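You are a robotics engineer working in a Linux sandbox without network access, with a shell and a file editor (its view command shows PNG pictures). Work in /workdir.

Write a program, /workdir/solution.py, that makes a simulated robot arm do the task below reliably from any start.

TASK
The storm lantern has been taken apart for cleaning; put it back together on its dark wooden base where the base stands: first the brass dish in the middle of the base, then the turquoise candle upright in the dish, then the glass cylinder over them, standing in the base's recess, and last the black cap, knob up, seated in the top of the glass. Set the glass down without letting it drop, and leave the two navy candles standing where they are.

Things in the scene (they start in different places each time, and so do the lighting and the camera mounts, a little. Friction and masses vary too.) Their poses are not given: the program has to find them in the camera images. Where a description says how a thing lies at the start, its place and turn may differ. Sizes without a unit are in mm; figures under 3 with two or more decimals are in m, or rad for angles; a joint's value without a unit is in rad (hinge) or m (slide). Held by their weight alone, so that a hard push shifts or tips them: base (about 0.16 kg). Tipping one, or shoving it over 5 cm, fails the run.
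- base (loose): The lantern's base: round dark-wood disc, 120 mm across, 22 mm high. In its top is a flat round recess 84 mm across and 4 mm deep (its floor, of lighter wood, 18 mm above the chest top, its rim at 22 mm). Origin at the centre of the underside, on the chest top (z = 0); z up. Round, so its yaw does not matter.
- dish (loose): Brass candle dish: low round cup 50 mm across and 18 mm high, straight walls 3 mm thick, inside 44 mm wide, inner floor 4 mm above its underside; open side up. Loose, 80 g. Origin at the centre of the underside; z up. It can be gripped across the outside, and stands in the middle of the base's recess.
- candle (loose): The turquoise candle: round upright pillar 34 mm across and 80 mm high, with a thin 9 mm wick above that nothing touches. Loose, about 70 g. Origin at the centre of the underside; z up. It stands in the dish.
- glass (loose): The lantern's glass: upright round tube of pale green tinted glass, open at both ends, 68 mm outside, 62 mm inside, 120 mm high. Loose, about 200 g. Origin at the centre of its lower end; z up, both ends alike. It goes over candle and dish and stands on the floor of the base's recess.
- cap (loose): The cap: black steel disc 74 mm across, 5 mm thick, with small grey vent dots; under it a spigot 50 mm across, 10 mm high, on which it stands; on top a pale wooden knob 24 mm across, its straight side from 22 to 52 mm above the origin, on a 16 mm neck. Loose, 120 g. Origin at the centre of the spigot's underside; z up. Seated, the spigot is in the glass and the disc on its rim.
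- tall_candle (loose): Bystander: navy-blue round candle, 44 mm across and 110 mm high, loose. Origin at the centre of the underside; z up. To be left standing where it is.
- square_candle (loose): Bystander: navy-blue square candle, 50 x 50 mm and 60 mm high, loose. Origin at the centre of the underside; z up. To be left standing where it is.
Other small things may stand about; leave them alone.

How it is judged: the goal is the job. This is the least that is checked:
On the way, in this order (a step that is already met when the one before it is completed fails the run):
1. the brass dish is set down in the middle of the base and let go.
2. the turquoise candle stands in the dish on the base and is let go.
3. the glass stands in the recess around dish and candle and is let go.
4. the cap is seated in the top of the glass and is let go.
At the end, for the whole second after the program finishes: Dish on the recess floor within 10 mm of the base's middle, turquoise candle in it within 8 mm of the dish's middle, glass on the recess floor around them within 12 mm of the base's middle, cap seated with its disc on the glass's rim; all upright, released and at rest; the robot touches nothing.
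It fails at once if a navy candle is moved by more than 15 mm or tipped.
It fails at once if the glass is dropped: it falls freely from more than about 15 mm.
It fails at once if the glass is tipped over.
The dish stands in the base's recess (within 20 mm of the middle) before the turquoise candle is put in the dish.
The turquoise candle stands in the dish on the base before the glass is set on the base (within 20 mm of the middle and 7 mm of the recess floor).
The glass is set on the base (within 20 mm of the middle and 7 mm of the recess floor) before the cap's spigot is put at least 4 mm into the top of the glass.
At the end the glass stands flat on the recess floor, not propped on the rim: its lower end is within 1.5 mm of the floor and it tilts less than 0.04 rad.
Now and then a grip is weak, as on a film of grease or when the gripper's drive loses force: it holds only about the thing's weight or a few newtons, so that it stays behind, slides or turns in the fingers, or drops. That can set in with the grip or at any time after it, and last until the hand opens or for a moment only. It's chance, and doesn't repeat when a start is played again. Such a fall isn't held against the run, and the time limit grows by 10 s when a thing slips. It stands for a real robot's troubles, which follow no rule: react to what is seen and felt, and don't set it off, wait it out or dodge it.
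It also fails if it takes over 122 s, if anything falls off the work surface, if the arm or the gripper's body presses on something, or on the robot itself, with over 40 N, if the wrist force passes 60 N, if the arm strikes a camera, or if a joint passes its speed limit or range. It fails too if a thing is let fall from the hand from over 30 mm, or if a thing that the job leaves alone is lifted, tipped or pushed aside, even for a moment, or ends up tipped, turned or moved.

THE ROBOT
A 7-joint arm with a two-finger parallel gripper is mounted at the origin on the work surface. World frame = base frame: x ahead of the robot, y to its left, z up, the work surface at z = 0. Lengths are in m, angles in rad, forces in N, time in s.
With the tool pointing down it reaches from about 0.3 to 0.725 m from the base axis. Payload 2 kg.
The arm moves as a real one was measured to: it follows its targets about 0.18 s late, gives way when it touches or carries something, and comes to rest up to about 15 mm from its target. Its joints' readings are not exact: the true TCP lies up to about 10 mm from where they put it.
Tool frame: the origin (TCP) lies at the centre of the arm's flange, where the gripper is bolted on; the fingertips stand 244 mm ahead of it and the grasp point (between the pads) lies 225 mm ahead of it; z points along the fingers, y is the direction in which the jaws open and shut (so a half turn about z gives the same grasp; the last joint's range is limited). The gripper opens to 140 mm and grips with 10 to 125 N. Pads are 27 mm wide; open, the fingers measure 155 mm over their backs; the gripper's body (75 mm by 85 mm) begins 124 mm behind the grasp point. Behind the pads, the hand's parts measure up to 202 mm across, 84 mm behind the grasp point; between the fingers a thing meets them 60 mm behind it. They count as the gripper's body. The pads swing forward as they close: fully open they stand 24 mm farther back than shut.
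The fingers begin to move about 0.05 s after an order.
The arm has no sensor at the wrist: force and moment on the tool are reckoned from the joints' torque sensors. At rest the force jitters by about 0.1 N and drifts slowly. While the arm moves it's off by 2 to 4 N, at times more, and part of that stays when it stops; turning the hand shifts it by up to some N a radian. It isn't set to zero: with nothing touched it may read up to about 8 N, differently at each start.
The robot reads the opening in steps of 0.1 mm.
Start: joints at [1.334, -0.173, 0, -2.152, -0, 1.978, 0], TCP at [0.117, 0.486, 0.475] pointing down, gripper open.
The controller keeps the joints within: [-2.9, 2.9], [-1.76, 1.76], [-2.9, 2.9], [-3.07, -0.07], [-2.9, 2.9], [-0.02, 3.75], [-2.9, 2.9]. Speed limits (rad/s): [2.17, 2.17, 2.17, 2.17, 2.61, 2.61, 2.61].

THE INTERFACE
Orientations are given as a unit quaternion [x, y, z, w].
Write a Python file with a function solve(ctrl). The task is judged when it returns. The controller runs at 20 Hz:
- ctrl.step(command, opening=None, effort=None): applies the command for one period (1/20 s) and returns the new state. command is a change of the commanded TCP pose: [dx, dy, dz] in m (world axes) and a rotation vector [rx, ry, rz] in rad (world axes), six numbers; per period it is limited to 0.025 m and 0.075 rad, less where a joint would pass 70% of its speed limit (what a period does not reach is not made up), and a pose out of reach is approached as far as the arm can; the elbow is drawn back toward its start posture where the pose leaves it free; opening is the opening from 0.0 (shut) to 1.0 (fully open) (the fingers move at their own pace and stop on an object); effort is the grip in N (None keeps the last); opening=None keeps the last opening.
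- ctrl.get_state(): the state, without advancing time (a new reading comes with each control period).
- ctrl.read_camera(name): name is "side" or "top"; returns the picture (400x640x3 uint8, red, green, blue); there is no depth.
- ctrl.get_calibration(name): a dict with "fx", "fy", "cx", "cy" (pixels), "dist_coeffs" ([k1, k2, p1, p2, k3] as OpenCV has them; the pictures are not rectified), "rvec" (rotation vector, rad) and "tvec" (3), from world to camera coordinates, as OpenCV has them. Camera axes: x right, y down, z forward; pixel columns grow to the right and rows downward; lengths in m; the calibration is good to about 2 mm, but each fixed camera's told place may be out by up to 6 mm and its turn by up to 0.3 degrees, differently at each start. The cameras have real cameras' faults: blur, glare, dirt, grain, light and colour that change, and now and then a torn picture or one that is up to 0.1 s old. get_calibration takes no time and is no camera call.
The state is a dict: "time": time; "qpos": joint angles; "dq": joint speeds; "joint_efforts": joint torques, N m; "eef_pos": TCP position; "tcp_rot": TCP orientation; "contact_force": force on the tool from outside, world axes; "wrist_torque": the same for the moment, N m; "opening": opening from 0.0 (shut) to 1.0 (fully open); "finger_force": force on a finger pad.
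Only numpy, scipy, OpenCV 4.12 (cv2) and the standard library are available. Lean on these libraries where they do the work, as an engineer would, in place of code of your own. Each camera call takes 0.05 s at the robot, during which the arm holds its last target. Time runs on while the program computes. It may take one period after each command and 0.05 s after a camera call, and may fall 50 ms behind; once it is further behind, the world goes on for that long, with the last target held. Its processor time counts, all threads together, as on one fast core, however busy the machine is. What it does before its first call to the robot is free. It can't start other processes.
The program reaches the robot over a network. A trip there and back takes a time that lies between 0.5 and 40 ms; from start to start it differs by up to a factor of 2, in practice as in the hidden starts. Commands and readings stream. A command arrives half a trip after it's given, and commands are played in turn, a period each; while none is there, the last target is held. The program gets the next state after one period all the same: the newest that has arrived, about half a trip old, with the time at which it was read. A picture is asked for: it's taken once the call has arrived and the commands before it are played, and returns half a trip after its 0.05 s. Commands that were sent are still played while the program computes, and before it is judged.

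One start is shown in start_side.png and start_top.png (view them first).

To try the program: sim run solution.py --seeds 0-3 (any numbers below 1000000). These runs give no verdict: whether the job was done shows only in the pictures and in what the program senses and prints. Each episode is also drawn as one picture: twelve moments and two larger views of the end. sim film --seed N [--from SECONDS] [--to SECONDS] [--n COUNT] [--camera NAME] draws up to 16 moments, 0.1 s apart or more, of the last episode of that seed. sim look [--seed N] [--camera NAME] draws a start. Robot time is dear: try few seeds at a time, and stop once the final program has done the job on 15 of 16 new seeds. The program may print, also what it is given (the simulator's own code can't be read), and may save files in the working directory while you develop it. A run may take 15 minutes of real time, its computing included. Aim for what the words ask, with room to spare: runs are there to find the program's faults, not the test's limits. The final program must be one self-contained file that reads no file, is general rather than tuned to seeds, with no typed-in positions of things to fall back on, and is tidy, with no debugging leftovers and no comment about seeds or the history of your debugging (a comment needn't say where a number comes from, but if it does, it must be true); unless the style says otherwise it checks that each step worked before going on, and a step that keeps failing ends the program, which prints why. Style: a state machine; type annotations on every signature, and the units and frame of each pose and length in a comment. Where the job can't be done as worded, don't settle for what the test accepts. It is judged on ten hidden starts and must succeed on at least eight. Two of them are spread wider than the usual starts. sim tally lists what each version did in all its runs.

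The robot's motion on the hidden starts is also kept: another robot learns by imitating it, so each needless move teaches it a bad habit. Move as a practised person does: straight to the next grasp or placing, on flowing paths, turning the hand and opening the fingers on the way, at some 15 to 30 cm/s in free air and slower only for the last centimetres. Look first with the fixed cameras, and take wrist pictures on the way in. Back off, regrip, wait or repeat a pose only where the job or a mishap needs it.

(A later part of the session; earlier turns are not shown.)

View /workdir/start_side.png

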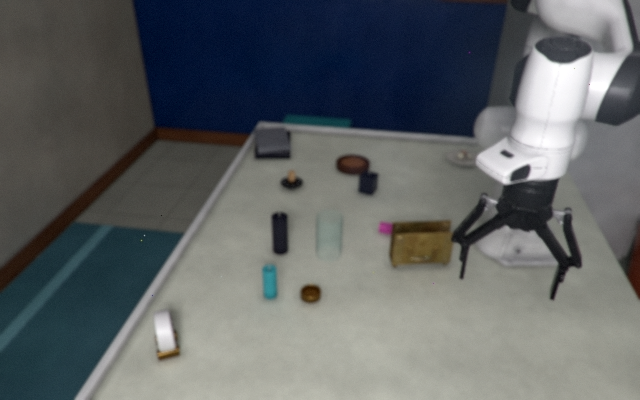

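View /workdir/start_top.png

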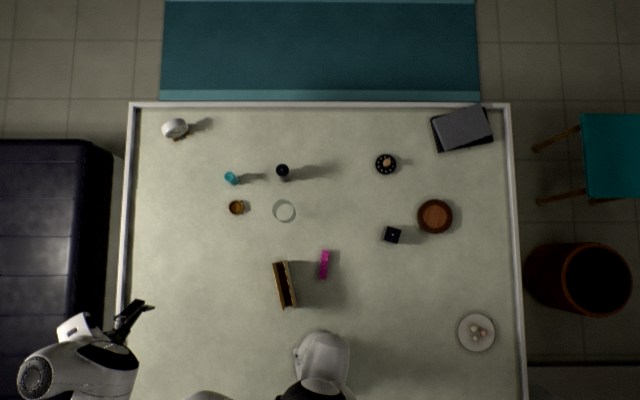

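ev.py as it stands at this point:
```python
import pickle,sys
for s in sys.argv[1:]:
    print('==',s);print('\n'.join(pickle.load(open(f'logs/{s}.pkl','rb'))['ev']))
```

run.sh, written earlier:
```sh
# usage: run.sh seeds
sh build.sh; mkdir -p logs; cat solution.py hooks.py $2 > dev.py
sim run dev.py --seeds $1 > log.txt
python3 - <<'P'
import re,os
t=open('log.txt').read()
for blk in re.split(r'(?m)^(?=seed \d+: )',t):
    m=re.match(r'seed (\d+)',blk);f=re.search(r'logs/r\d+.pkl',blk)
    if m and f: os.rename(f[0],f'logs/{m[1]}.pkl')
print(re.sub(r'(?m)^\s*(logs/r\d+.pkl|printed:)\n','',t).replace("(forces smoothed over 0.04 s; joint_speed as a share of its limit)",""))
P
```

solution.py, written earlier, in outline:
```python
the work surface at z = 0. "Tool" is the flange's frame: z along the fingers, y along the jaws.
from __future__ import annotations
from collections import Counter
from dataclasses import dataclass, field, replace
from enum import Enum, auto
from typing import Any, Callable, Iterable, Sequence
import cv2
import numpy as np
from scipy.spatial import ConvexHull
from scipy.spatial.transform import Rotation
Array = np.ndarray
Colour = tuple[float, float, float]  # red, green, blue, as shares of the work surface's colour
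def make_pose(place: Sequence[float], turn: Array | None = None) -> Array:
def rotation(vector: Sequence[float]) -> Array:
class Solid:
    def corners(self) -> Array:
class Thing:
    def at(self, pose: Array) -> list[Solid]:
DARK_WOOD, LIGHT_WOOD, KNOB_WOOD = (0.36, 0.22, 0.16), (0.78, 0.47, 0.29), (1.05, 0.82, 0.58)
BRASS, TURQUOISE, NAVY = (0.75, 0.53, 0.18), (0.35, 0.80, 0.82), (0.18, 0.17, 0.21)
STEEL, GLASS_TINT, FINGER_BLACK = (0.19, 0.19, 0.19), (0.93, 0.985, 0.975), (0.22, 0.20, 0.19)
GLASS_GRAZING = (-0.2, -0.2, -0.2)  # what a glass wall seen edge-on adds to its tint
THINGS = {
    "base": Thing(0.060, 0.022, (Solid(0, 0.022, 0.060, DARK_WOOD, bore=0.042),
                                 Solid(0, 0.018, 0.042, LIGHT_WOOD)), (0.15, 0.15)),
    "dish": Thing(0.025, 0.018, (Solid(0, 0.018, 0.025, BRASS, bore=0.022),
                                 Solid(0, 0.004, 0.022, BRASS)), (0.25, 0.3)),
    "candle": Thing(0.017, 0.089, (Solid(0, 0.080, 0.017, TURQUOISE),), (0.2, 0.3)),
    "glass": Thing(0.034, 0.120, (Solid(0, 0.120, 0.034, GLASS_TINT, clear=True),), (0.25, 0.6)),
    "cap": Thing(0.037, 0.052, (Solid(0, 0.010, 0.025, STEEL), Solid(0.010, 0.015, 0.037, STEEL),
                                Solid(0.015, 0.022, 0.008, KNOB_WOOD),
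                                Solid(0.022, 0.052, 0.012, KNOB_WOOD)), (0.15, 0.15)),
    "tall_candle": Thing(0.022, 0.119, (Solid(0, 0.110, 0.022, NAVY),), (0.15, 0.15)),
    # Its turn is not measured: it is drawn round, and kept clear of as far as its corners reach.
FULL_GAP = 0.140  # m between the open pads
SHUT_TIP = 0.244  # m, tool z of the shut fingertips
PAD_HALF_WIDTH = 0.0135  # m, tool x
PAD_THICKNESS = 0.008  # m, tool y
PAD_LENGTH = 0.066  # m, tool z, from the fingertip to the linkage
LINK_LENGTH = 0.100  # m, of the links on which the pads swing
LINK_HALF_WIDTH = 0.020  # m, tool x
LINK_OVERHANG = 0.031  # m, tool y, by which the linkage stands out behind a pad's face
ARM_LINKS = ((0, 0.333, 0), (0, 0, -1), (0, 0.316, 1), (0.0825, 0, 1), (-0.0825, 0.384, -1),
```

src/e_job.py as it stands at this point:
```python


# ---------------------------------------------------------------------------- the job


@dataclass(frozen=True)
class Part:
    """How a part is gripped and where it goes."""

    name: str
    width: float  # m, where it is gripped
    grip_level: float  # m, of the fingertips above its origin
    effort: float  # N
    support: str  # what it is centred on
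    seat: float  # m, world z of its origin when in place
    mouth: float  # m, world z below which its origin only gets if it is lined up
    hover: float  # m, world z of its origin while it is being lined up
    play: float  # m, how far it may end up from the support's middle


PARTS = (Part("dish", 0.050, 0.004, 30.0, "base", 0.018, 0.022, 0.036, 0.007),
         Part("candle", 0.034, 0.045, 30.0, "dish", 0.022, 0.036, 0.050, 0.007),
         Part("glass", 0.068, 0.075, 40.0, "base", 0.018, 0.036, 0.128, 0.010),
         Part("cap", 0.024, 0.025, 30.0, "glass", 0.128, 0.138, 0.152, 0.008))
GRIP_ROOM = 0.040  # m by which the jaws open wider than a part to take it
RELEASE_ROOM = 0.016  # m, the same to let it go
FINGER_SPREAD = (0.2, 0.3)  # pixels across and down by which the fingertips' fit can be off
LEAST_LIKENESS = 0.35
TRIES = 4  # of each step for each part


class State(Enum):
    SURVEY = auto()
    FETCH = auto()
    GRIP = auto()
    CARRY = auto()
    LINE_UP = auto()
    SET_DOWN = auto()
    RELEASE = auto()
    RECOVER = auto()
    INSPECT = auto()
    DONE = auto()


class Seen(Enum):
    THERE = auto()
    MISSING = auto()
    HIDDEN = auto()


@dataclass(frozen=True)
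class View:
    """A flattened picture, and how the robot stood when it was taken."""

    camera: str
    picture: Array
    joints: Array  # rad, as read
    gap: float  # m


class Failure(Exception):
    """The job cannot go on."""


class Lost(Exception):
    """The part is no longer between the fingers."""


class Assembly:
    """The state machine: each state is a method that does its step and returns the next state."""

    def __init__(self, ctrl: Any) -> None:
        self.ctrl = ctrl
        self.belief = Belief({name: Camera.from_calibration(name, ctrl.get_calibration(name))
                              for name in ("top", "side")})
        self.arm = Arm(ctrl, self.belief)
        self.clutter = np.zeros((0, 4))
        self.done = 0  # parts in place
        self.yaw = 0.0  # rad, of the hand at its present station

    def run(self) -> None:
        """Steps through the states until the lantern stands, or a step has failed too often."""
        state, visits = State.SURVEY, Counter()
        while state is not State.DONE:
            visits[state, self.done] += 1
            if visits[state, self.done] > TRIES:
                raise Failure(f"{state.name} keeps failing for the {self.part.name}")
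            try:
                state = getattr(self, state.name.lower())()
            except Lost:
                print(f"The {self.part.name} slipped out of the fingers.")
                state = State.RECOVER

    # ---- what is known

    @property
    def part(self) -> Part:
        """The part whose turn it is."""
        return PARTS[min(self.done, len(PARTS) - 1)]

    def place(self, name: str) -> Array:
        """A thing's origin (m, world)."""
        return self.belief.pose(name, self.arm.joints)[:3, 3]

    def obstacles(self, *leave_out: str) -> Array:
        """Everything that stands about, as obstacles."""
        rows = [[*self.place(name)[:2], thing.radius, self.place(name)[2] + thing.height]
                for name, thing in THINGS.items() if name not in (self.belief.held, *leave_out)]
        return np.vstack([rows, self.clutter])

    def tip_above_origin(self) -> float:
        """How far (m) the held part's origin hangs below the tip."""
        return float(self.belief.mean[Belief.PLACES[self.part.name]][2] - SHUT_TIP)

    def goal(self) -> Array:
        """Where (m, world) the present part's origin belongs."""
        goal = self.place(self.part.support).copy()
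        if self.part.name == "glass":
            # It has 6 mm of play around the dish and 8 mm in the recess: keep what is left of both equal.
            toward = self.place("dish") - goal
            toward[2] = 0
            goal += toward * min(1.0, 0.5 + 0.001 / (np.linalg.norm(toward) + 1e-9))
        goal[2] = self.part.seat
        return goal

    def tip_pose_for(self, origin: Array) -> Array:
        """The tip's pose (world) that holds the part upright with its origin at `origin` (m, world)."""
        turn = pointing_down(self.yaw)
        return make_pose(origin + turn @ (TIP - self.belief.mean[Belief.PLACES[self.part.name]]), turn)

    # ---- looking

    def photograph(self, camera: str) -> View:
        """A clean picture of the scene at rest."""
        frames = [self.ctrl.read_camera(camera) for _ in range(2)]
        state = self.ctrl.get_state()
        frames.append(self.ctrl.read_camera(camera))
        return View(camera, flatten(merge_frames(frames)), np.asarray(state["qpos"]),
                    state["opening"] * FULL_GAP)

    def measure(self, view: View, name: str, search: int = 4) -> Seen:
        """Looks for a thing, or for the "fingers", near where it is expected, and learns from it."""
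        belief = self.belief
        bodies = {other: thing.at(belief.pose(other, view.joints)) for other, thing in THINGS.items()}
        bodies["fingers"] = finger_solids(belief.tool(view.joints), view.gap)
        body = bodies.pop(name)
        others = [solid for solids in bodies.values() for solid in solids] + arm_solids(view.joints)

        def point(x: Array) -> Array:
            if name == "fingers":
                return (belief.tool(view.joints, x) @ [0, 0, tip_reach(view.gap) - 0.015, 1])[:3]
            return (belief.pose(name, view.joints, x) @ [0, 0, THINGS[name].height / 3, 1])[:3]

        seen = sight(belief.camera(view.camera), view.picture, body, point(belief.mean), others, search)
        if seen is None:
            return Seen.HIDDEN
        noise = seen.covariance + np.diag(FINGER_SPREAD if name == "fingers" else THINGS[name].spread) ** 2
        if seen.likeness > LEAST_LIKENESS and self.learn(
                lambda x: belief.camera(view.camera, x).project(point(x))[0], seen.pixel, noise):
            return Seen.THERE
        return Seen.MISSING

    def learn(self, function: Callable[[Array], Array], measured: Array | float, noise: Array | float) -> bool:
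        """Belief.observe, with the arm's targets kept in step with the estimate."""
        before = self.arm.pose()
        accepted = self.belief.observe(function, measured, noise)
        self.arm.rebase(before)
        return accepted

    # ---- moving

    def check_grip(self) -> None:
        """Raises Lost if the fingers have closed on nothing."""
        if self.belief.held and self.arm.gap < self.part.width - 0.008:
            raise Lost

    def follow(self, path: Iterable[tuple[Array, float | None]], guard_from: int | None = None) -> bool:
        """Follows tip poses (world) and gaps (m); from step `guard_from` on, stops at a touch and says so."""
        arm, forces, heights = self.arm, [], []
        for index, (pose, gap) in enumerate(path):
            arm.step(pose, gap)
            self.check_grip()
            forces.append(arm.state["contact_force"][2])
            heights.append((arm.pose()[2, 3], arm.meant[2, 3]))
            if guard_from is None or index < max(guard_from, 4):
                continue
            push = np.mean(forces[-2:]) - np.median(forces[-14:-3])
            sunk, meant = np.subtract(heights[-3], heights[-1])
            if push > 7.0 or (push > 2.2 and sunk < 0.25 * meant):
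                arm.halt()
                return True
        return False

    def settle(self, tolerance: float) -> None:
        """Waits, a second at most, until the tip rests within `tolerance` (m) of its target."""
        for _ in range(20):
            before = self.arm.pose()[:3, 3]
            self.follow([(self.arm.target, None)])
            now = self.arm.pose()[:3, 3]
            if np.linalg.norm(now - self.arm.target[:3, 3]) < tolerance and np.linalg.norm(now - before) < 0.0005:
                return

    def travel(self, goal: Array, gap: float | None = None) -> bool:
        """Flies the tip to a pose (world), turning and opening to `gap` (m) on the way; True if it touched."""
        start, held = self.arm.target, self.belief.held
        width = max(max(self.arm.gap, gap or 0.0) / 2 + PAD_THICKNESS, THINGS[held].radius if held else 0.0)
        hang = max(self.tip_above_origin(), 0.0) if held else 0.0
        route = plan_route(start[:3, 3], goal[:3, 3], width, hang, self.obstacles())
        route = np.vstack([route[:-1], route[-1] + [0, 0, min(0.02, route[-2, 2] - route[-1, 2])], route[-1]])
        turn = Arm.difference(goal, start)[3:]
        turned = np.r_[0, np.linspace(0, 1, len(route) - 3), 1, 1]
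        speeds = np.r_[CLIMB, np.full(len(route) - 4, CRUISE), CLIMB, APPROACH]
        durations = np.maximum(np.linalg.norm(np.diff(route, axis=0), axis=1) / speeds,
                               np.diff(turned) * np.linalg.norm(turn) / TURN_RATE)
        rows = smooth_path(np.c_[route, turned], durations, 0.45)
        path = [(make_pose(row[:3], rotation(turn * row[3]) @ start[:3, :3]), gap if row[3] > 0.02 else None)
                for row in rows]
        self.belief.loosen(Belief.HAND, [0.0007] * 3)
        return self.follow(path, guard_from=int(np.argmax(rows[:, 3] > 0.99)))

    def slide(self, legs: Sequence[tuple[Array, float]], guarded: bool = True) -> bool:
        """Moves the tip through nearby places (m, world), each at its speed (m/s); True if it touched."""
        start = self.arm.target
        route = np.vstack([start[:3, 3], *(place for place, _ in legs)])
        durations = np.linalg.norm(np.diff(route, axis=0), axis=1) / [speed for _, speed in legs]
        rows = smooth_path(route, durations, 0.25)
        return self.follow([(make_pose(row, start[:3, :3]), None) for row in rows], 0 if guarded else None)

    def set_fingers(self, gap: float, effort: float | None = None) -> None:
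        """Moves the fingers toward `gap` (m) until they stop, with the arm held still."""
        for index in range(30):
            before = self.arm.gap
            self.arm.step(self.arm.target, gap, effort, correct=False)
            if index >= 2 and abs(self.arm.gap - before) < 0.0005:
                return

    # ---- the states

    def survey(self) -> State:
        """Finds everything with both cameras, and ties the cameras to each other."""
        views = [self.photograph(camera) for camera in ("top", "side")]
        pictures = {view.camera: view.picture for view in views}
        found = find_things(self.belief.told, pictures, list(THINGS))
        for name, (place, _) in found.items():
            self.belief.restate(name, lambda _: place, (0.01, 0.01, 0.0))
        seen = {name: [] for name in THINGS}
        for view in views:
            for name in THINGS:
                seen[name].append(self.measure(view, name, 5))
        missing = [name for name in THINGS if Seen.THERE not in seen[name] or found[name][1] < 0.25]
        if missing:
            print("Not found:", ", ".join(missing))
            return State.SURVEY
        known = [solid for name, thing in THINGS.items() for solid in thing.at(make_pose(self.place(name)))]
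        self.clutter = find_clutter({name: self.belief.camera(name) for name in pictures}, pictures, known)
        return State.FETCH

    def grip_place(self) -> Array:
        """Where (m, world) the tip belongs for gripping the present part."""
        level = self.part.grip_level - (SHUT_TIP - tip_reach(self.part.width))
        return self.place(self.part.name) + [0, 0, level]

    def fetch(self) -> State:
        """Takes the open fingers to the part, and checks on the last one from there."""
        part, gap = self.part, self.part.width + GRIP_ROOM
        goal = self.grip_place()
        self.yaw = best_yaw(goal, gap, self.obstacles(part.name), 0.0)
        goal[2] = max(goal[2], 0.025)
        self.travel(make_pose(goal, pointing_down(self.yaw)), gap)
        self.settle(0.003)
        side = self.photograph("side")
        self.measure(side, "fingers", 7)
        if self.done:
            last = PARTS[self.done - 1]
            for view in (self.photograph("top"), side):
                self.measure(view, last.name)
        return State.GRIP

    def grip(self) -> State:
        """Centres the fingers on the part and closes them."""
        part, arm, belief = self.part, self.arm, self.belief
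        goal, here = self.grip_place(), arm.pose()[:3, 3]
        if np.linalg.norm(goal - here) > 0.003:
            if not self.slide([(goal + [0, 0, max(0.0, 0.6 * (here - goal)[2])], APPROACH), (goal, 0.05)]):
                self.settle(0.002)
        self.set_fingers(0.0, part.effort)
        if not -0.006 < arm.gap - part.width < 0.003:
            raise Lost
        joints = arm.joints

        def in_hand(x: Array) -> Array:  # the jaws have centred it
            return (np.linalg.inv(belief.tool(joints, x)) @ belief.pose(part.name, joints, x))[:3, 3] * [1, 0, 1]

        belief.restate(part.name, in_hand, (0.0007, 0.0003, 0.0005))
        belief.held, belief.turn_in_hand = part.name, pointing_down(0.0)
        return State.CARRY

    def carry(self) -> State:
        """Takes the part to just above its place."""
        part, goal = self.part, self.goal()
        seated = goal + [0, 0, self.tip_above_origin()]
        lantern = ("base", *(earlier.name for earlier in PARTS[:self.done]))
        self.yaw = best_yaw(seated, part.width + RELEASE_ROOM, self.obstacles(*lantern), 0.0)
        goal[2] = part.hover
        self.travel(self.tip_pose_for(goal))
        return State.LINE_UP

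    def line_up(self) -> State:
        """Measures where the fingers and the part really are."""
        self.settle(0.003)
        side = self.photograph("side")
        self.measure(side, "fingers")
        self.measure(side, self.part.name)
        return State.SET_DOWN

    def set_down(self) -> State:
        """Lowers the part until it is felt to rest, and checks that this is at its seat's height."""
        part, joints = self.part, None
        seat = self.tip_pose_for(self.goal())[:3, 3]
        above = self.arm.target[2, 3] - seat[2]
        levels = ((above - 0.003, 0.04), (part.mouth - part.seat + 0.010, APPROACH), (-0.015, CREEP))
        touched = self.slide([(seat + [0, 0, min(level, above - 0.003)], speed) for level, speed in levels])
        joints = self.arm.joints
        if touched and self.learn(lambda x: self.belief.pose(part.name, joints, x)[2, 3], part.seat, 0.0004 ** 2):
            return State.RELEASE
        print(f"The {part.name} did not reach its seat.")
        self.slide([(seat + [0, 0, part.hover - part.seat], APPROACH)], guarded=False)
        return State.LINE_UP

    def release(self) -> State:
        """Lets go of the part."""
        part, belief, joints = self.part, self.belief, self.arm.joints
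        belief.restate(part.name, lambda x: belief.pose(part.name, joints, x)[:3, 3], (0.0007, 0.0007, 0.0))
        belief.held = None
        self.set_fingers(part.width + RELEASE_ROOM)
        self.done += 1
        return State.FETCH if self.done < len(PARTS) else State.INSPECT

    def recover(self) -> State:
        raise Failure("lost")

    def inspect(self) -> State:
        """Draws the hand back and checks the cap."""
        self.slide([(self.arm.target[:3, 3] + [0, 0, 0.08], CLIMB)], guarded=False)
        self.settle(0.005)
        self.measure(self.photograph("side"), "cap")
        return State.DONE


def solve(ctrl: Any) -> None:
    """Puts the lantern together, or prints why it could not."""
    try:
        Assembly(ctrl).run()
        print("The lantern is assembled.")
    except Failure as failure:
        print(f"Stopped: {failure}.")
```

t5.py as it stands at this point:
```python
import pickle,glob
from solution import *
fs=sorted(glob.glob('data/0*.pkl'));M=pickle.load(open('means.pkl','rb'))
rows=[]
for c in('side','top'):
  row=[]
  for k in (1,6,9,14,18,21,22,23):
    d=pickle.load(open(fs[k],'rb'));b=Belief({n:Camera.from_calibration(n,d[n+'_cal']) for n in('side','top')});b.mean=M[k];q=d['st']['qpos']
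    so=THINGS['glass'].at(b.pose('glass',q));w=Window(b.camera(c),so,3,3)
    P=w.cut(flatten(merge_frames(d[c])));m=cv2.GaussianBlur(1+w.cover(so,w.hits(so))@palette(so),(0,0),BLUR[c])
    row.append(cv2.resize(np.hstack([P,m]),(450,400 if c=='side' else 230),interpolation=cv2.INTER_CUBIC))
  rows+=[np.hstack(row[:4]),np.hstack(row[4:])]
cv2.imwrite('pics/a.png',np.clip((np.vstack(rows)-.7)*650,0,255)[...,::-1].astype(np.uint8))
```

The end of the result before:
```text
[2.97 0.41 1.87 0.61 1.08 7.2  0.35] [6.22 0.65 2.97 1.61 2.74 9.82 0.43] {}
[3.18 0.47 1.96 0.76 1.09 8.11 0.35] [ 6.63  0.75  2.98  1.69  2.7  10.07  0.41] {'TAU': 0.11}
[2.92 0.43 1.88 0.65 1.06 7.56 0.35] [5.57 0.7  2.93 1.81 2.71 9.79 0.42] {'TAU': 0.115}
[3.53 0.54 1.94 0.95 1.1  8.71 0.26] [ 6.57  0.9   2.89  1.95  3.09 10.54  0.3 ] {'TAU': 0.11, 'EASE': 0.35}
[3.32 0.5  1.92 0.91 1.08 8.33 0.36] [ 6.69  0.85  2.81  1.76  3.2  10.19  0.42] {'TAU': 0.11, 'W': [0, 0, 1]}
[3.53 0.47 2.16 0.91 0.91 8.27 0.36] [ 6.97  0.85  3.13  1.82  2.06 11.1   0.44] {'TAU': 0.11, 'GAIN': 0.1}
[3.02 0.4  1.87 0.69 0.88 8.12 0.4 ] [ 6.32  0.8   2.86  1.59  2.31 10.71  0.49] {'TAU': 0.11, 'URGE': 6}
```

```bash
cd /workdir; python3 - <<'E'
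p='src/e_job.py';s=open(p).read()
s=s.replace('''            sunk, meant = np.subtract(heights[-3], heights[-1])
            if push > 7.0 or (push > 2.2 and sunk < 0.25 * meant):''','''            sunk, meant = np.subtract(heights[-3], heights[-1])
            was_sinking = heights[max(-9, -len(heights))][0] - heights[-3][0] > 0.001
            if push > 7.0 or (push > 2.2 and was_sinking and sunk < 0.25 * meant):''')
open(p,'w').write(s)
E
cat > ov.py <<'E'
import pickle,sys
from solution import *
T=[]
for sd in sys.argv[2:]:
  L=pickle.load(open(f'logs/{sd}.pkl','rb'));b=Belief({n:Camera.from_calibration(n,c) for n,c in L['told'].items()})
  for t,c,n,q,gap,m0,m1,held,tih,pid in L['views'][14:]:
    if sys.argv[1]!='all' and n not in sys.argv[1].split(','): continue
    b.mean=m1;b.held=held;b.turn_in_hand=tih;cam=b.camera(c)
    so=finger_solids(b.tool(q),gap) if n=='fingers' else THINGS[n].at(b.pose(n,q))
    ctr=cam.project(np.vstack([s.corners() for s in so if s.colour])).mean(0).round().astype(int)
    Z=4;im=cv2.getRectSubPix(np.clip(L['pics'][pid].astype(np.float32)*190,0,255).astype(np.uint8),(65,75),tuple(ctr.astype(float)));im=cv2.resize(im,None,fx=Z,fy=Z,interpolation=cv2.INTER_CUBIC)
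    for s in so:
        if not s.colour: continue
        a=np.linspace(0,2*np.pi,24)
        P=s.corners() if s.half_y else np.vstack([np.c_[s.radius*np.cos(a),s.radius*np.sin(a),a*0+z] for z in(s.low,s.high)])@s.pose[:3,:3].T+s.pose[:3,3]
        h=cv2.convexHull((((cam.project(P)-ctr+[32.5,37.5])*Z-.5)*16).astype(np.int32));cv2.polylines(im,[h],True,(255,0,0),1,cv2.LINE_AA,4)
    cv2.putText(im,f'{sd} {t} {n}',(2,14),0,.5,(255,255,0));T.append(im)
while len(T)%7:T.append(T[0]*0)
cv2.imwrite('pics/a.png',np.vstack([np.hstack(T[i:i+7]) for i in range(0,len(T),7)])[...,::-1])
E
sh run.sh 1-2; python3 ev.py 1 2; python3 ov.py all 1 2
```

View /workdir/pics/a.png

```text
seed 1: ran (39.1 s, 1.48 s of it while the program computed)
  peaks : {'wrist_N': 6.77, 'joint_speed': 0.57}
    The lantern is assembled.
    offsets dish [-0.1  4.2] candle [2.3 2.2] glass [1.1 4.3] cap [2.7 1.4]
seed 2: ran (30.02 s, 1.93 s of it while the program computed)
  peaks : {'wrist_N': 6.61, 'joint_speed': 0.37}
    The candle did not reach its seat.
    The candle did not reach its seat.
    The candle did not reach its seat.
    The candle did not reach its seat.
    Stopped: LINE_UP keeps failing for the candle.
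    offsets dish [0.  1.3] candle [-0.4 -0.2] glass [  7.  163.8] cap [ 143.1 -640.3]
seed 1 drawn, picture: /workdir/pics/film_31_1.png
seed 2 drawn, picture: /workdir/pics/film_31_2.png
2 run

== 1
  0.0 SURVEY dish tip [117.4 486.5 231.9] err [ 0.  0. -0.] yaw 0 gap 140.0 ff 0
  1.7 FETCH dish tip [117.4 486.5 231.9] err [ 0.  0. -0.] yaw 0 gap 140.0 ff 0
  5.8     side fingers THERE d=3.71,2.66 sd=0.16,0.20 like=0.88
  5.8 GRIP dish tip [688.2  46.3  15.4] err [-3.3  0.5 -7.3] yaw 40 gap 90.0 ff 0
  7.2 CARRY dish tip [699.1  45.3   3.6] err [-3.4  0.7 -7.4] yaw 40 gap 47.1 ff 30 inhand [ -0.9  -0.  247.6] off [154.6  93.6 -18. ]
  8.9 LINE_UP dish tip [539.8 -52.7  44.4] err [-3.4  1.1 -6.2] yaw 0 gap 47.1 ff 30 inhand [ -0.9  -0.  247.6] off [-4.9 -3.9 22.8]
  9.7     side fingers THERE d=-0.68,-0.27 sd=0.22,0.33 like=0.96
  9.7     side dish THERE d=0.73,1.56 sd=0.33,0.65 like=0.92
  9.7 SET_DOWN dish tip [545.9 -47.5  39.9] err [-2.5  2.9 -4.4] yaw 0 gap 47.1 ff 30 inhand [ -2.8  -0.  249.9] off [-1.6  1.9 16. ]
 10.7 RELEASE dish tip [549.  -49.7  22.4] err [-2.6  2.9 -4. ] yaw 0 gap 47.1 ff 31 inhand [ -2.7  -0.  248.8] off [ 1.8 -0.1 -0.3]
 10.9 FETCH candle tip [549.2 -49.4  21.7] err [-2.6  2.9 -4. ] yaw 0 gap 66.0 ff 0
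 13.4     side fingers THERE d=-0.89,-2.10 sd=0.23,0.59 like=0.85
 13.6     top dish HIDDEN
 13.6     side dish THERE d=0.48,0.40 sd=0.43,0.32 like=0.87
 13.6 GRIP candle tip [699.3 -45.5  48.3] err [-1.3  4.6 -2.3] yaw 0 gap 74.0 ff 0
 14.5 CARRY candle tip [696.9 -46.2  45.7] err [-1.3  4.6 -2.3] yaw 0 gap 32.3 ff 30 inhand [  0.3   0.  289.7] off [151.5   2.  -22. ]
 15.9 LINE_UP candle tip [539.1 -46.5 100.9] err [-1.3  4.1 -1.8] yaw 0 gap 32.3 ff 29 inhand [  0.3   0.  289.7] off [-6.4  1.8 33.2]
 16.8     side fingers THERE d=1.05,0.63 sd=0.21,0.33 like=0.88
 16.8     side candle THERE d=-1.36,0.27 sd=0.18,0.35 like=0.74
 16.8 SET_DOWN candle tip [544.4 -46.3  93.2] err [-2.6  4.9 -1.9] yaw 0 gap 32.3 ff 29 inhand [  3.6  -0.  290. ] off [ 2.3  1.5 25.2]
 18.2 RELEASE candle tip [543.1 -47.1  67.4] err [-2.7  5.1 -1.4] yaw 0 gap 32.3 ff 30 inhand [  3.6  -0.  289.6] off [ 1.2  0.7 -0.2]
 18.4 FETCH glass tip [543.1 -47.2  66.5] err [-2.7  5.1 -1.4] yaw 0 gap 50.0 ff 0
 21.6     side fingers THERE d=-0.70,0.33 sd=0.12,0.22 like=0.91
 21.9     top candle THERE d=-1.09,-0.51 sd=0.14,0.18 like=0.47
 21.9     side candle HIDDEN
 21.9 GRIP glass tip [566.4 280.2  71.9] err [-3.4  5.1 -0.9] yaw 0 gap 108.0 ff 0
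 22.7 CARRY glass tip [564.1 277.1  72.5] err [-3.4  5.1 -0.9] yaw 0 gap 66.3 ff 42 inhand [ -0.9   0.  316.5] off [ 17.5 326.  -18. ]
 24.7 LINE_UP glass tip [545.5 -49.  204.6] err [-1.1  6.  -0.9] yaw 0 gap 66.3 ff 42 inhand [ -0.9   0.  316.5] off [ -1.3   0.  114.1]
 25.3     side fingers THERE d=-0.48,0.33 sd=0.18,0.22 like=0.85
 25.3     side glass THERE d=-0.79,-1.16 sd=0.28,0.67 like=0.56
 25.3 SET_DOWN glass tip [547.3 -46.9 197.3] err [-0.2  6.5 -1.4] yaw 0 gap 66.3 ff 42 inhand [ -0.    0.  315.9] off [  1.3   1.5 107.4]
 27.6 RELEASE glass tip [545.9 -48.3  88.9] err [-1.   6.3 -0.7] yaw 0 gap 66.3 ff 42 inhand [ -0.   -0.  315.2] off [ 0.6  0.2 -0.3]
 27.8 FETCH cap tip [546.2 -48.4  88.6] err [-1.   6.3 -0.7] yaw 0 gap 84.0 ff 0
 31.2     side fingers THERE d=-0.07,-0.66 sd=0.65,1.38 like=0.88
 31.4     top glass THERE d=-0.30,-0.80 sd=0.24,0.34 like=0.67
 31.4     side glass HIDDEN
 31.4 GRIP cap tip [449.7 305.2  25.2] err [-3.2  4.5 -0.1] yaw 0 gap 64.0 ff 0
 31.8 CARRY cap tip [449.5 304.2  26.5] err [-3.2  4.5 -0.2] yaw 0 gap 22.3 ff 30 inhand [ -1.2   0.  270.5] off [ -98.2  352.  -128. ]
 34.0 LINE_UP cap tip [548.3 -48.8 179.1] err [-0.2  6.6 -0.6] yaw 0 gap 22.3 ff 30 inhand [ -1.2   0.  270.5] off [ 0.3 -0.9 24.6]
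 34.7     side fingers THERE d=0.95,0.35 sd=0.22,0.75 like=0.88
 34.7     side cap THERE d=-0.49,0.44 sd=0.19,0.20 like=0.84
 34.7 SET_DOWN cap tip [548.7 -47.6 177.2] err [-1.8  6.9 -0.6] yaw 0 gap 22.3 ff 30 inhand [  0.2  -0.  271. ] off [ 2.4  0.2 22.2]
 35.9 RELEASE cap tip [547.7 -47.2 154.7] err [-2.   7.1 -0. ] yaw 0 gap 22.3 ff 30 inhand [  0.2  -0.1 270.9] off [ 1.4  0.6 -0.2]
 36.1 INSPECT cap tip [548.1 -47.1 154.2] err [-2.   7.1 -0. ] yaw 0 gap 40.0 ff 0
 37.7     side cap THERE d=-0.74,0.33 sd=0.15,0.15 like=0.78
== 2
  0.0 SURVEY dish tip [117.4 486.5 231.9] err [ 0.  0. -0.] yaw 0 gap 140.0 ff 0
  2.1 FETCH dish tip [117.4 486.5 231.9] err [ 0.  0. -0.] yaw 0 gap 140.0 ff 0
  6.9     side fingers THERE d=-0.62,-0.20 sd=0.21,0.78 like=0.92
  6.9 GRIP dish tip [ 508.2 -216.3   26.2] err [0.8 0.4 0.6] yaw 0 gap 90.0 ff 0
  8.7 CARRY dish tip [ 505.6 -218.8    4.2] err [0.8 0.3 0.7] yaw 0 gap 47.2 ff 31 inhand [ -0.4  -0.  248.2] off [  -6.1 -498.9  -18. ]
 11.3 LINE_UP dish tip [510.4 286.4  40.4] err [0.2 0.7 0.7] yaw 0 gap 47.2 ff 31 inhand [ -0.4  -0.  248.2] off [-1.4  6.4 18.2]
 12.3     side fingers THERE d=0.67,0.37 sd=0.33,0.36 like=0.87
 12.3     side dish THERE d=0.65,-0.20 sd=0.43,0.61 like=0.90
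 12.3 SET_DOWN dish tip [512.  282.6  39.8] err [-1.   1.7  0.3] yaw 0 gap 47.2 ff 31 inhand [ -0.9   0.  247.7] off [-0.4  1.7 18.1]
 13.2 RELEASE dish tip [512.8 281.2  21.6] err [-1.   1.9  0.6] yaw 0 gap 47.3 ff 32 inhand [ -0.9   0.  247.7] off [ 0.3  0.5 -0.1]
 13.5 FETCH candle tip [513.7 281.9  21.2] err [-1.   1.9  0.6] yaw 0 gap 65.9 ff 4
 17.3     side fingers THERE d=-0.06,-1.46 sd=0.19,0.71 like=0.81
 17.6     top dish MISSING d=3.20,1.58 sd=0.43,0.50 like=0.80
 17.6     side dish MISSING d=5.04,-3.56 sd=0.59,0.43 like=0.53
 17.6 GRIP candle tip [447.4 -83.4  44.5] err [1.  1.3 1.4] yaw -90 gap 74.0 ff 0
 18.0 CARRY candle tip [447.4 -83.3  45.8] err [0.9 1.3 1.4] yaw -90 gap 32.4 ff 29 inhand [ -1.9   0.  289.8] off [ -64.7 -363.2  -22. ]
 20.9 LINE_UP candle tip [514.5 286.2  98.5] err [-0.8  1.9  1.5] yaw 0 gap 32.4 ff 29 inhand [ -1.9   0.  289.8] off [ 0.3  4.6 30.7]
 21.7     side fingers THERE d=0.15,0.66 sd=0.36,0.37 like=0.75
 21.8     side candle THERE d=-0.97,-0.10 sd=0.18,0.23 like=0.63
 21.8 SET_DOWN candle tip [514.8 283.8  95.6] err [-0.9  2.6  1.4] yaw 0 gap 32.4 ff 29 inhand [  0.4   0.  289.7] off [ 3.3  1.8 27.9]
 23.0 LINE_UP candle tip [511.5 281.6  84.3] err [-0.9  2.6  1.4] yaw 0 gap 32.4 ff 29 inhand [  0.4   0.  289.7] off [-0.2 -0.3 16.7]
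 23.7     side fingers THERE d=0.10,0.23 sd=0.36,0.29 like=0.72
 23.7     side candle THERE d=-0.07,-0.15 sd=0.20,0.23 like=0.61
 23.7 SET_DOWN candle tip [512.  281.6  96. ] err [-1.   2.6  1.1] yaw 0 gap 32.4 ff 29 inhand [  0.5   0.  289.4] off [ 0.6 -0.3 28.6]
 24.9 LINE_UP candle tip [511.1 281.7  83.8] err [-1.   2.6  1.1] yaw 0 gap 32.4 ff 29 inhand [  0.5   0.  289.4] off [-0.4 -0.2 16.4]
 25.6     side fingers THERE d=0.18,0.13 sd=0.36,0.29 like=0.72
 25.6     side candle THERE d=-0.10,-0.13 sd=0.19,0.22 like=0.62
 25.6 SET_DOWN candle tip [511.6 281.6  95.7] err [-1.1  2.6  1. ] yaw 0 gap 32.4 ff 29 inhand [  0.7   0.  289.2] off [ 0.4 -0.3 28.4]
 26.8 LINE_UP candle tip [510.9 281.8  83.6] err [-1.1  2.6  1. ] yaw 0 gap 32.4 ff 29 inhand [  0.7   0.  289.2] off [-0.4 -0.1 16.4]
 27.5     side fingers THERE d=0.09,0.09 sd=0.31,0.27 like=0.71
 27.5     side candle THERE d=-0.02,-0.12 sd=0.17,0.21 like=0.68
 27.5 SET_DOWN candle tip [511.1 281.9  95.5] err [-1.1  2.5  0.9] yaw 0 gap 32.4 ff 29 inhand [  0.7   0.  289.1] off [-0.   0.1 28.4]
```

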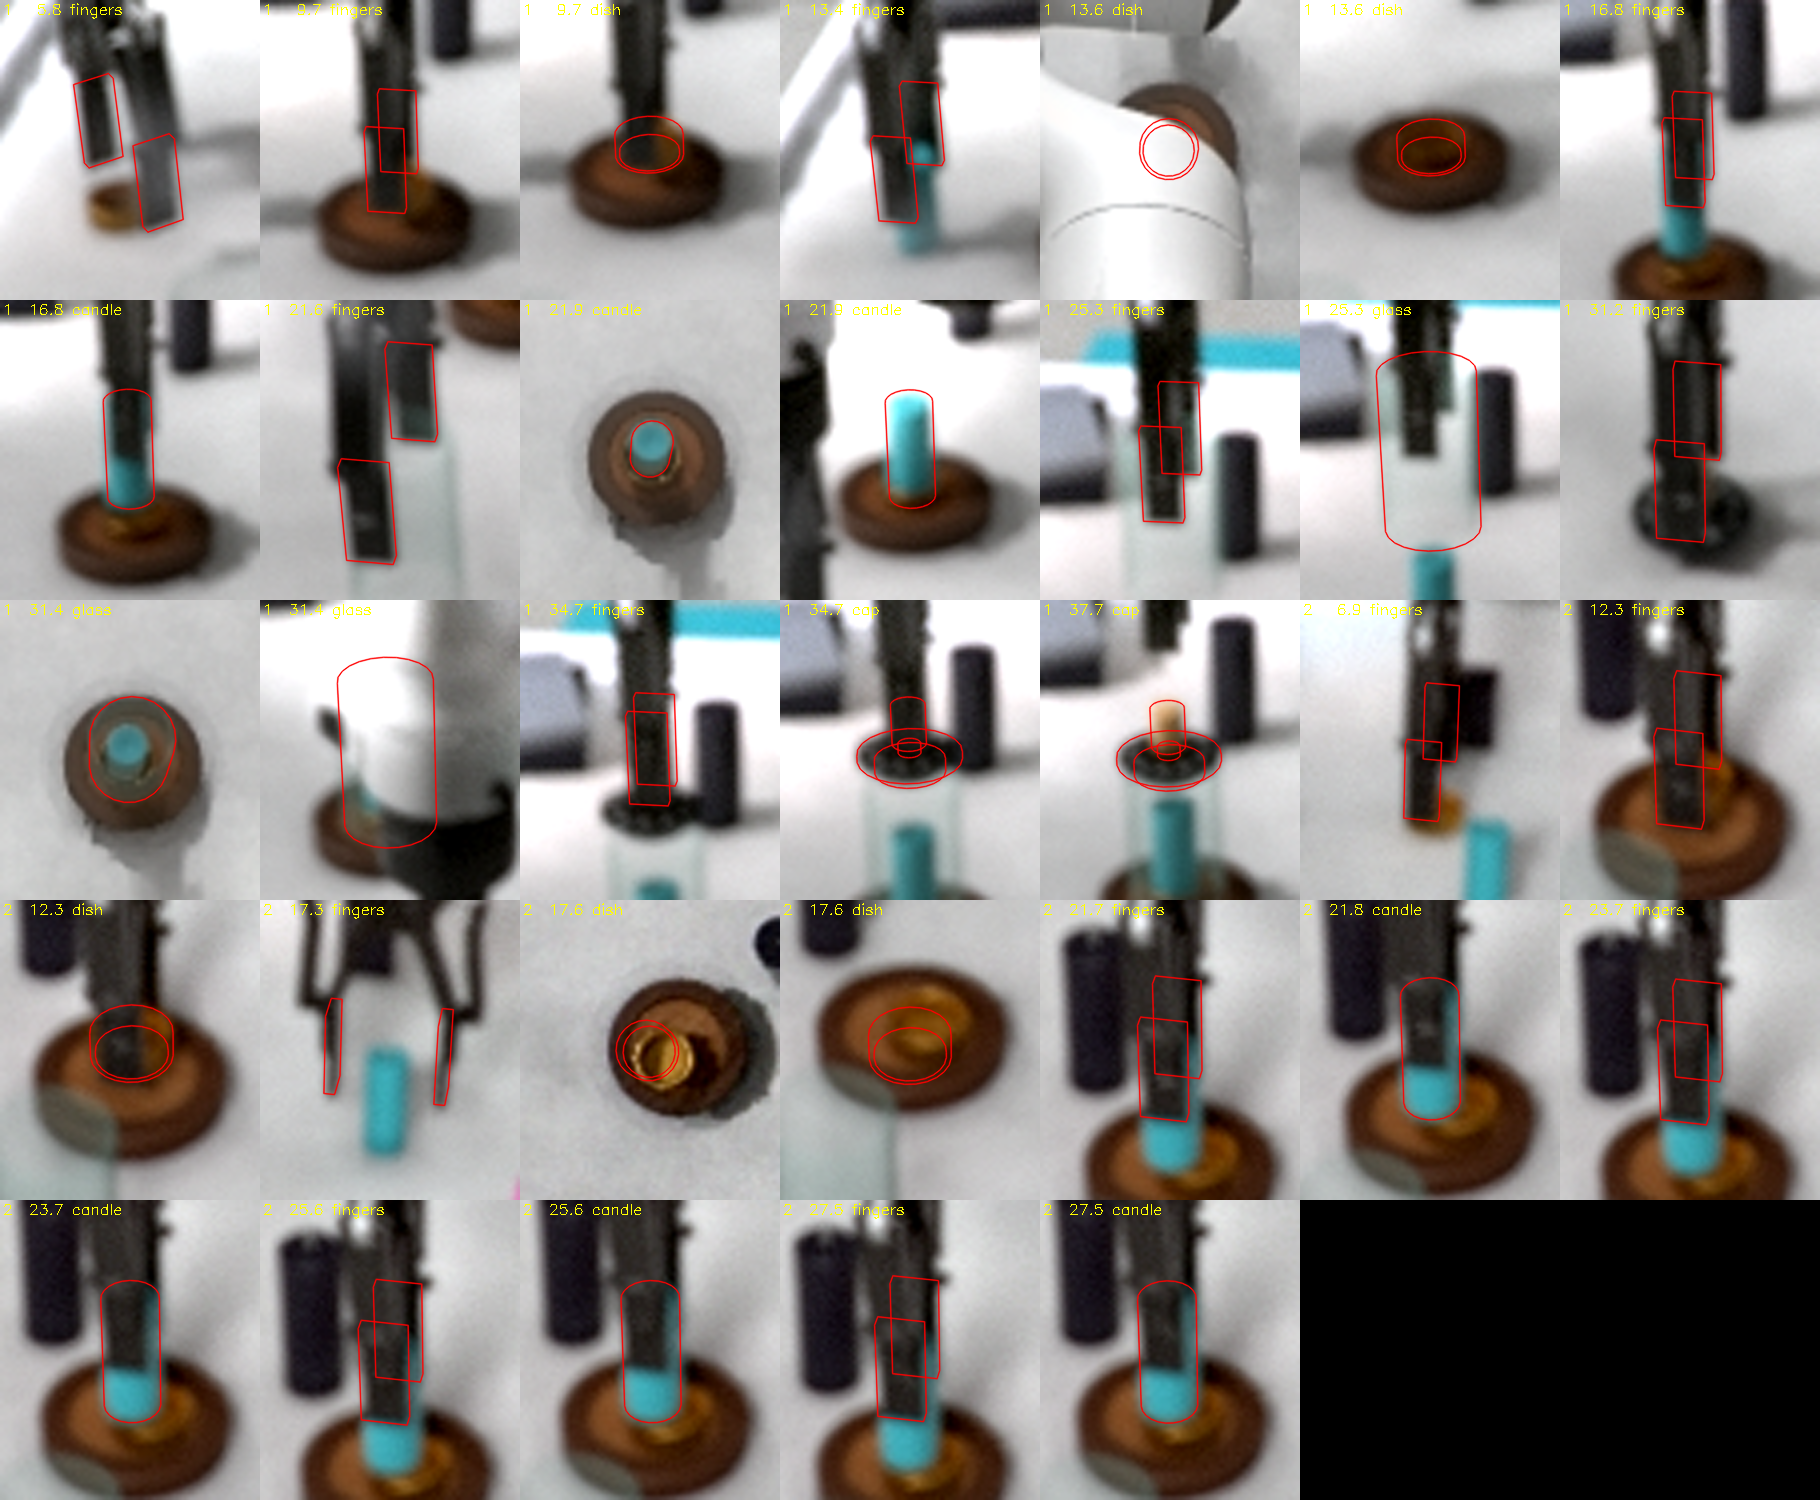

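```bash
cd /workdir; sim film --seed 2 --from 12.8 --to 14.3 --n 16 --camera side; python3 - <<'E'
import pickle,numpy as np
np.set_printoptions(precision=1,suppress=True,linewidth=200)
for s in pickle.load(open('logs/2.pkl','rb'))['steps']:
    st=s[0]
    if 12.8<st['time']<14.3: print('%.2f'%st['time'],(s[2]-s[3][:3])*1e3,s[3]*1e3,st['contact_force'],'%.1f %.1f'%(st['opening']*140,st['finger_force']))
E
```

```text
picture: /workdir/pics/part_0_2.png
12.82 [511.2 280.6  37.5] [ 0.8  0.3 -2.   1.1  0.6  0.3] [-3.3 -1.8 -3.7] 47.2 31.1
12.88 [511.5 280.5  36.1] [ 0.9  0.4 -2.3  1.   0.6  0.3] [-2.2 -1.3 -4.1] 47.2 31.1
12.93 [511.7 280.5  34.4] [ 0.8  0.3 -2.3  0.8  0.7  0.6] [-1.5 -3.1 -3.7] 47.2 31.1
12.97 [512.  280.6  32.5] [ 0.6  0.3 -2.1  0.7  0.9  0.9] [-2.1 -1.  -5.1] 47.2 31.1
13.03 [512.2 280.6  30.5] [ 0.4  0.2 -1.7  0.8  1.   1. ] [-0.8 -1.3 -4.9] 47.2 31.1
13.07 [512.4 280.7  28.5] [ 0.2  0.2 -1.3  0.9  1.   1. ] [-1.  -2.5 -4.3] 47.2 31.1
13.12 [512.5 280.7  26.5] [-0.   0.1 -0.9  1.2  1.   1. ] [-2.5 -2.6 -4. ] 47.2 31.1
13.18 [512.6 280.8  24.7] [-0.2  0.1 -0.5  1.3  0.9  1. ] [-2.3 -1.9 -3.4] 47.2 31.1
13.22 [512.7 280.9  22.9] [-0.2 -0.  -0.2  1.2  0.8  1.1] [-6.5 -3.6 11.8] 47.3 32.4
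13.28 [512.8 281.   21.2] [-0.4 -0.2  0.   1.   0.7  1.1] [-1.8 -1.1 -1.6] 47.2 31.1
13.32 [513.5 281.6  21.8] [-1.  -0.6 -0.2 -0.2  2.5  1. ] [-1.5 -2.  -2.4] 48.2 17.7
13.38 [513.8 281.8  21.7] [-1.3 -0.8 -0.1 -0.9  3.4  1. ] [-1.3 -2.3 -3.3] 59.2 0.0
13.43 [513.9 281.9  21.4] [-1.5 -0.9  0.2 -1.2  3.6  0.9] [-2.4 -3.  -4.6] 65.7 2.9
13.47 [513.8 282.   21.3] [-1.3 -0.9  0.3 -1.4  3.2  0.8] [-2.2 -2.6 -4.1] 65.9 3.5
13.53 [513.7 281.9  21.2] [-1.3 -0.8  0.4 -1.4  3.   0.7] [-2.3 -2.6 -3.3] 65.9 3.6
13.57 [513.7 281.9  21.1] [-1.2 -0.8  0.5 -1.5  2.8  0.6] [-2.4 -2.7 -3. ] 65.9 3.7
13.62 [513.7 281.9  21.1] [-1.3 -0.8  0.5 -1.7  2.7  0.6] [-1.9 -2.3 -3. ] 65.9 3.7
13.68 [513.7 281.9  21.1] [-1.2 -0.8  0.5 -1.7  2.6  0.5] [-1.4 -2.2 -3. ] 65.9 3.7
13.72 [513.7 281.9  21.1] [-1.2 -0.8  0.6 -1.6  2.6  0.5] [-1.9 -2.1 -5.5] 65.9 3.5
13.78 [513.7 281.9  21.2] [-1.3 -0.8  0.7 -1.7  2.8  0.5] [-0.7 -1.8 -6.4] 65.9 3.4
13.82 [513.4 281.7  21.5] [-0.9 -0.6  1.4 -1.2  1.8  0.5] [-0.1 -2.6 -6.9] 65.9 3.3
13.88 [512.5 281.2  22.1] [-0.1 -0.1  2.5  0.2 -0.4  0.4] [-1.5 -1.  -7.4] 65.9 3.2
13.93 [511.6 280.5  23.9] [ 0.8  0.5  3.9  1.7 -2.9  0.7] [-1.4 -1.7 -8.3] 65.9 3.1
13.97 [510.9 279.8  27.3] [ 1.5  1.1  5.3  3.2 -5.2  1.3] [-1.8 -0.8 -8.2] 66.7 7.5
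14.03 [510.4 278.8  32.4] [ 1.9  1.5  6.6  4.3 -6.9  2. ] [-2.3 -1.6 -5.8] 72.7 19.1
14.07 [510.2 277.5  39.2] [ 1.9  1.6  7.4  4.1 -7.5  1.9] [-2.2 -0.2 -4.2] 74.0 0.0
14.12 [510.7 275.6  47.7] [ 0.9  1.1  7.1  2.3 -6.4  3. ] [-0.8  1.2 -3.8] 74.0 0.0
14.18 [511.7 272.   57.5] [-0.8  0.8  5.4  1.  -3.8  6.9] [-0.9  0.3 -4.4] 74.0 0.0
14.22 [512.5 266.3  67.4] [-2.6  0.7  2.9  0.1 -0.6 11.1] [-1.6 -0.3 -3.1] 74.0 0.0
14.28 [512.4 258.9  76.5] [-3.9  0.6  0.1 -0.2  2.7 13.5] [-2.  -1.2 -4.2] 74.0 0.0
```

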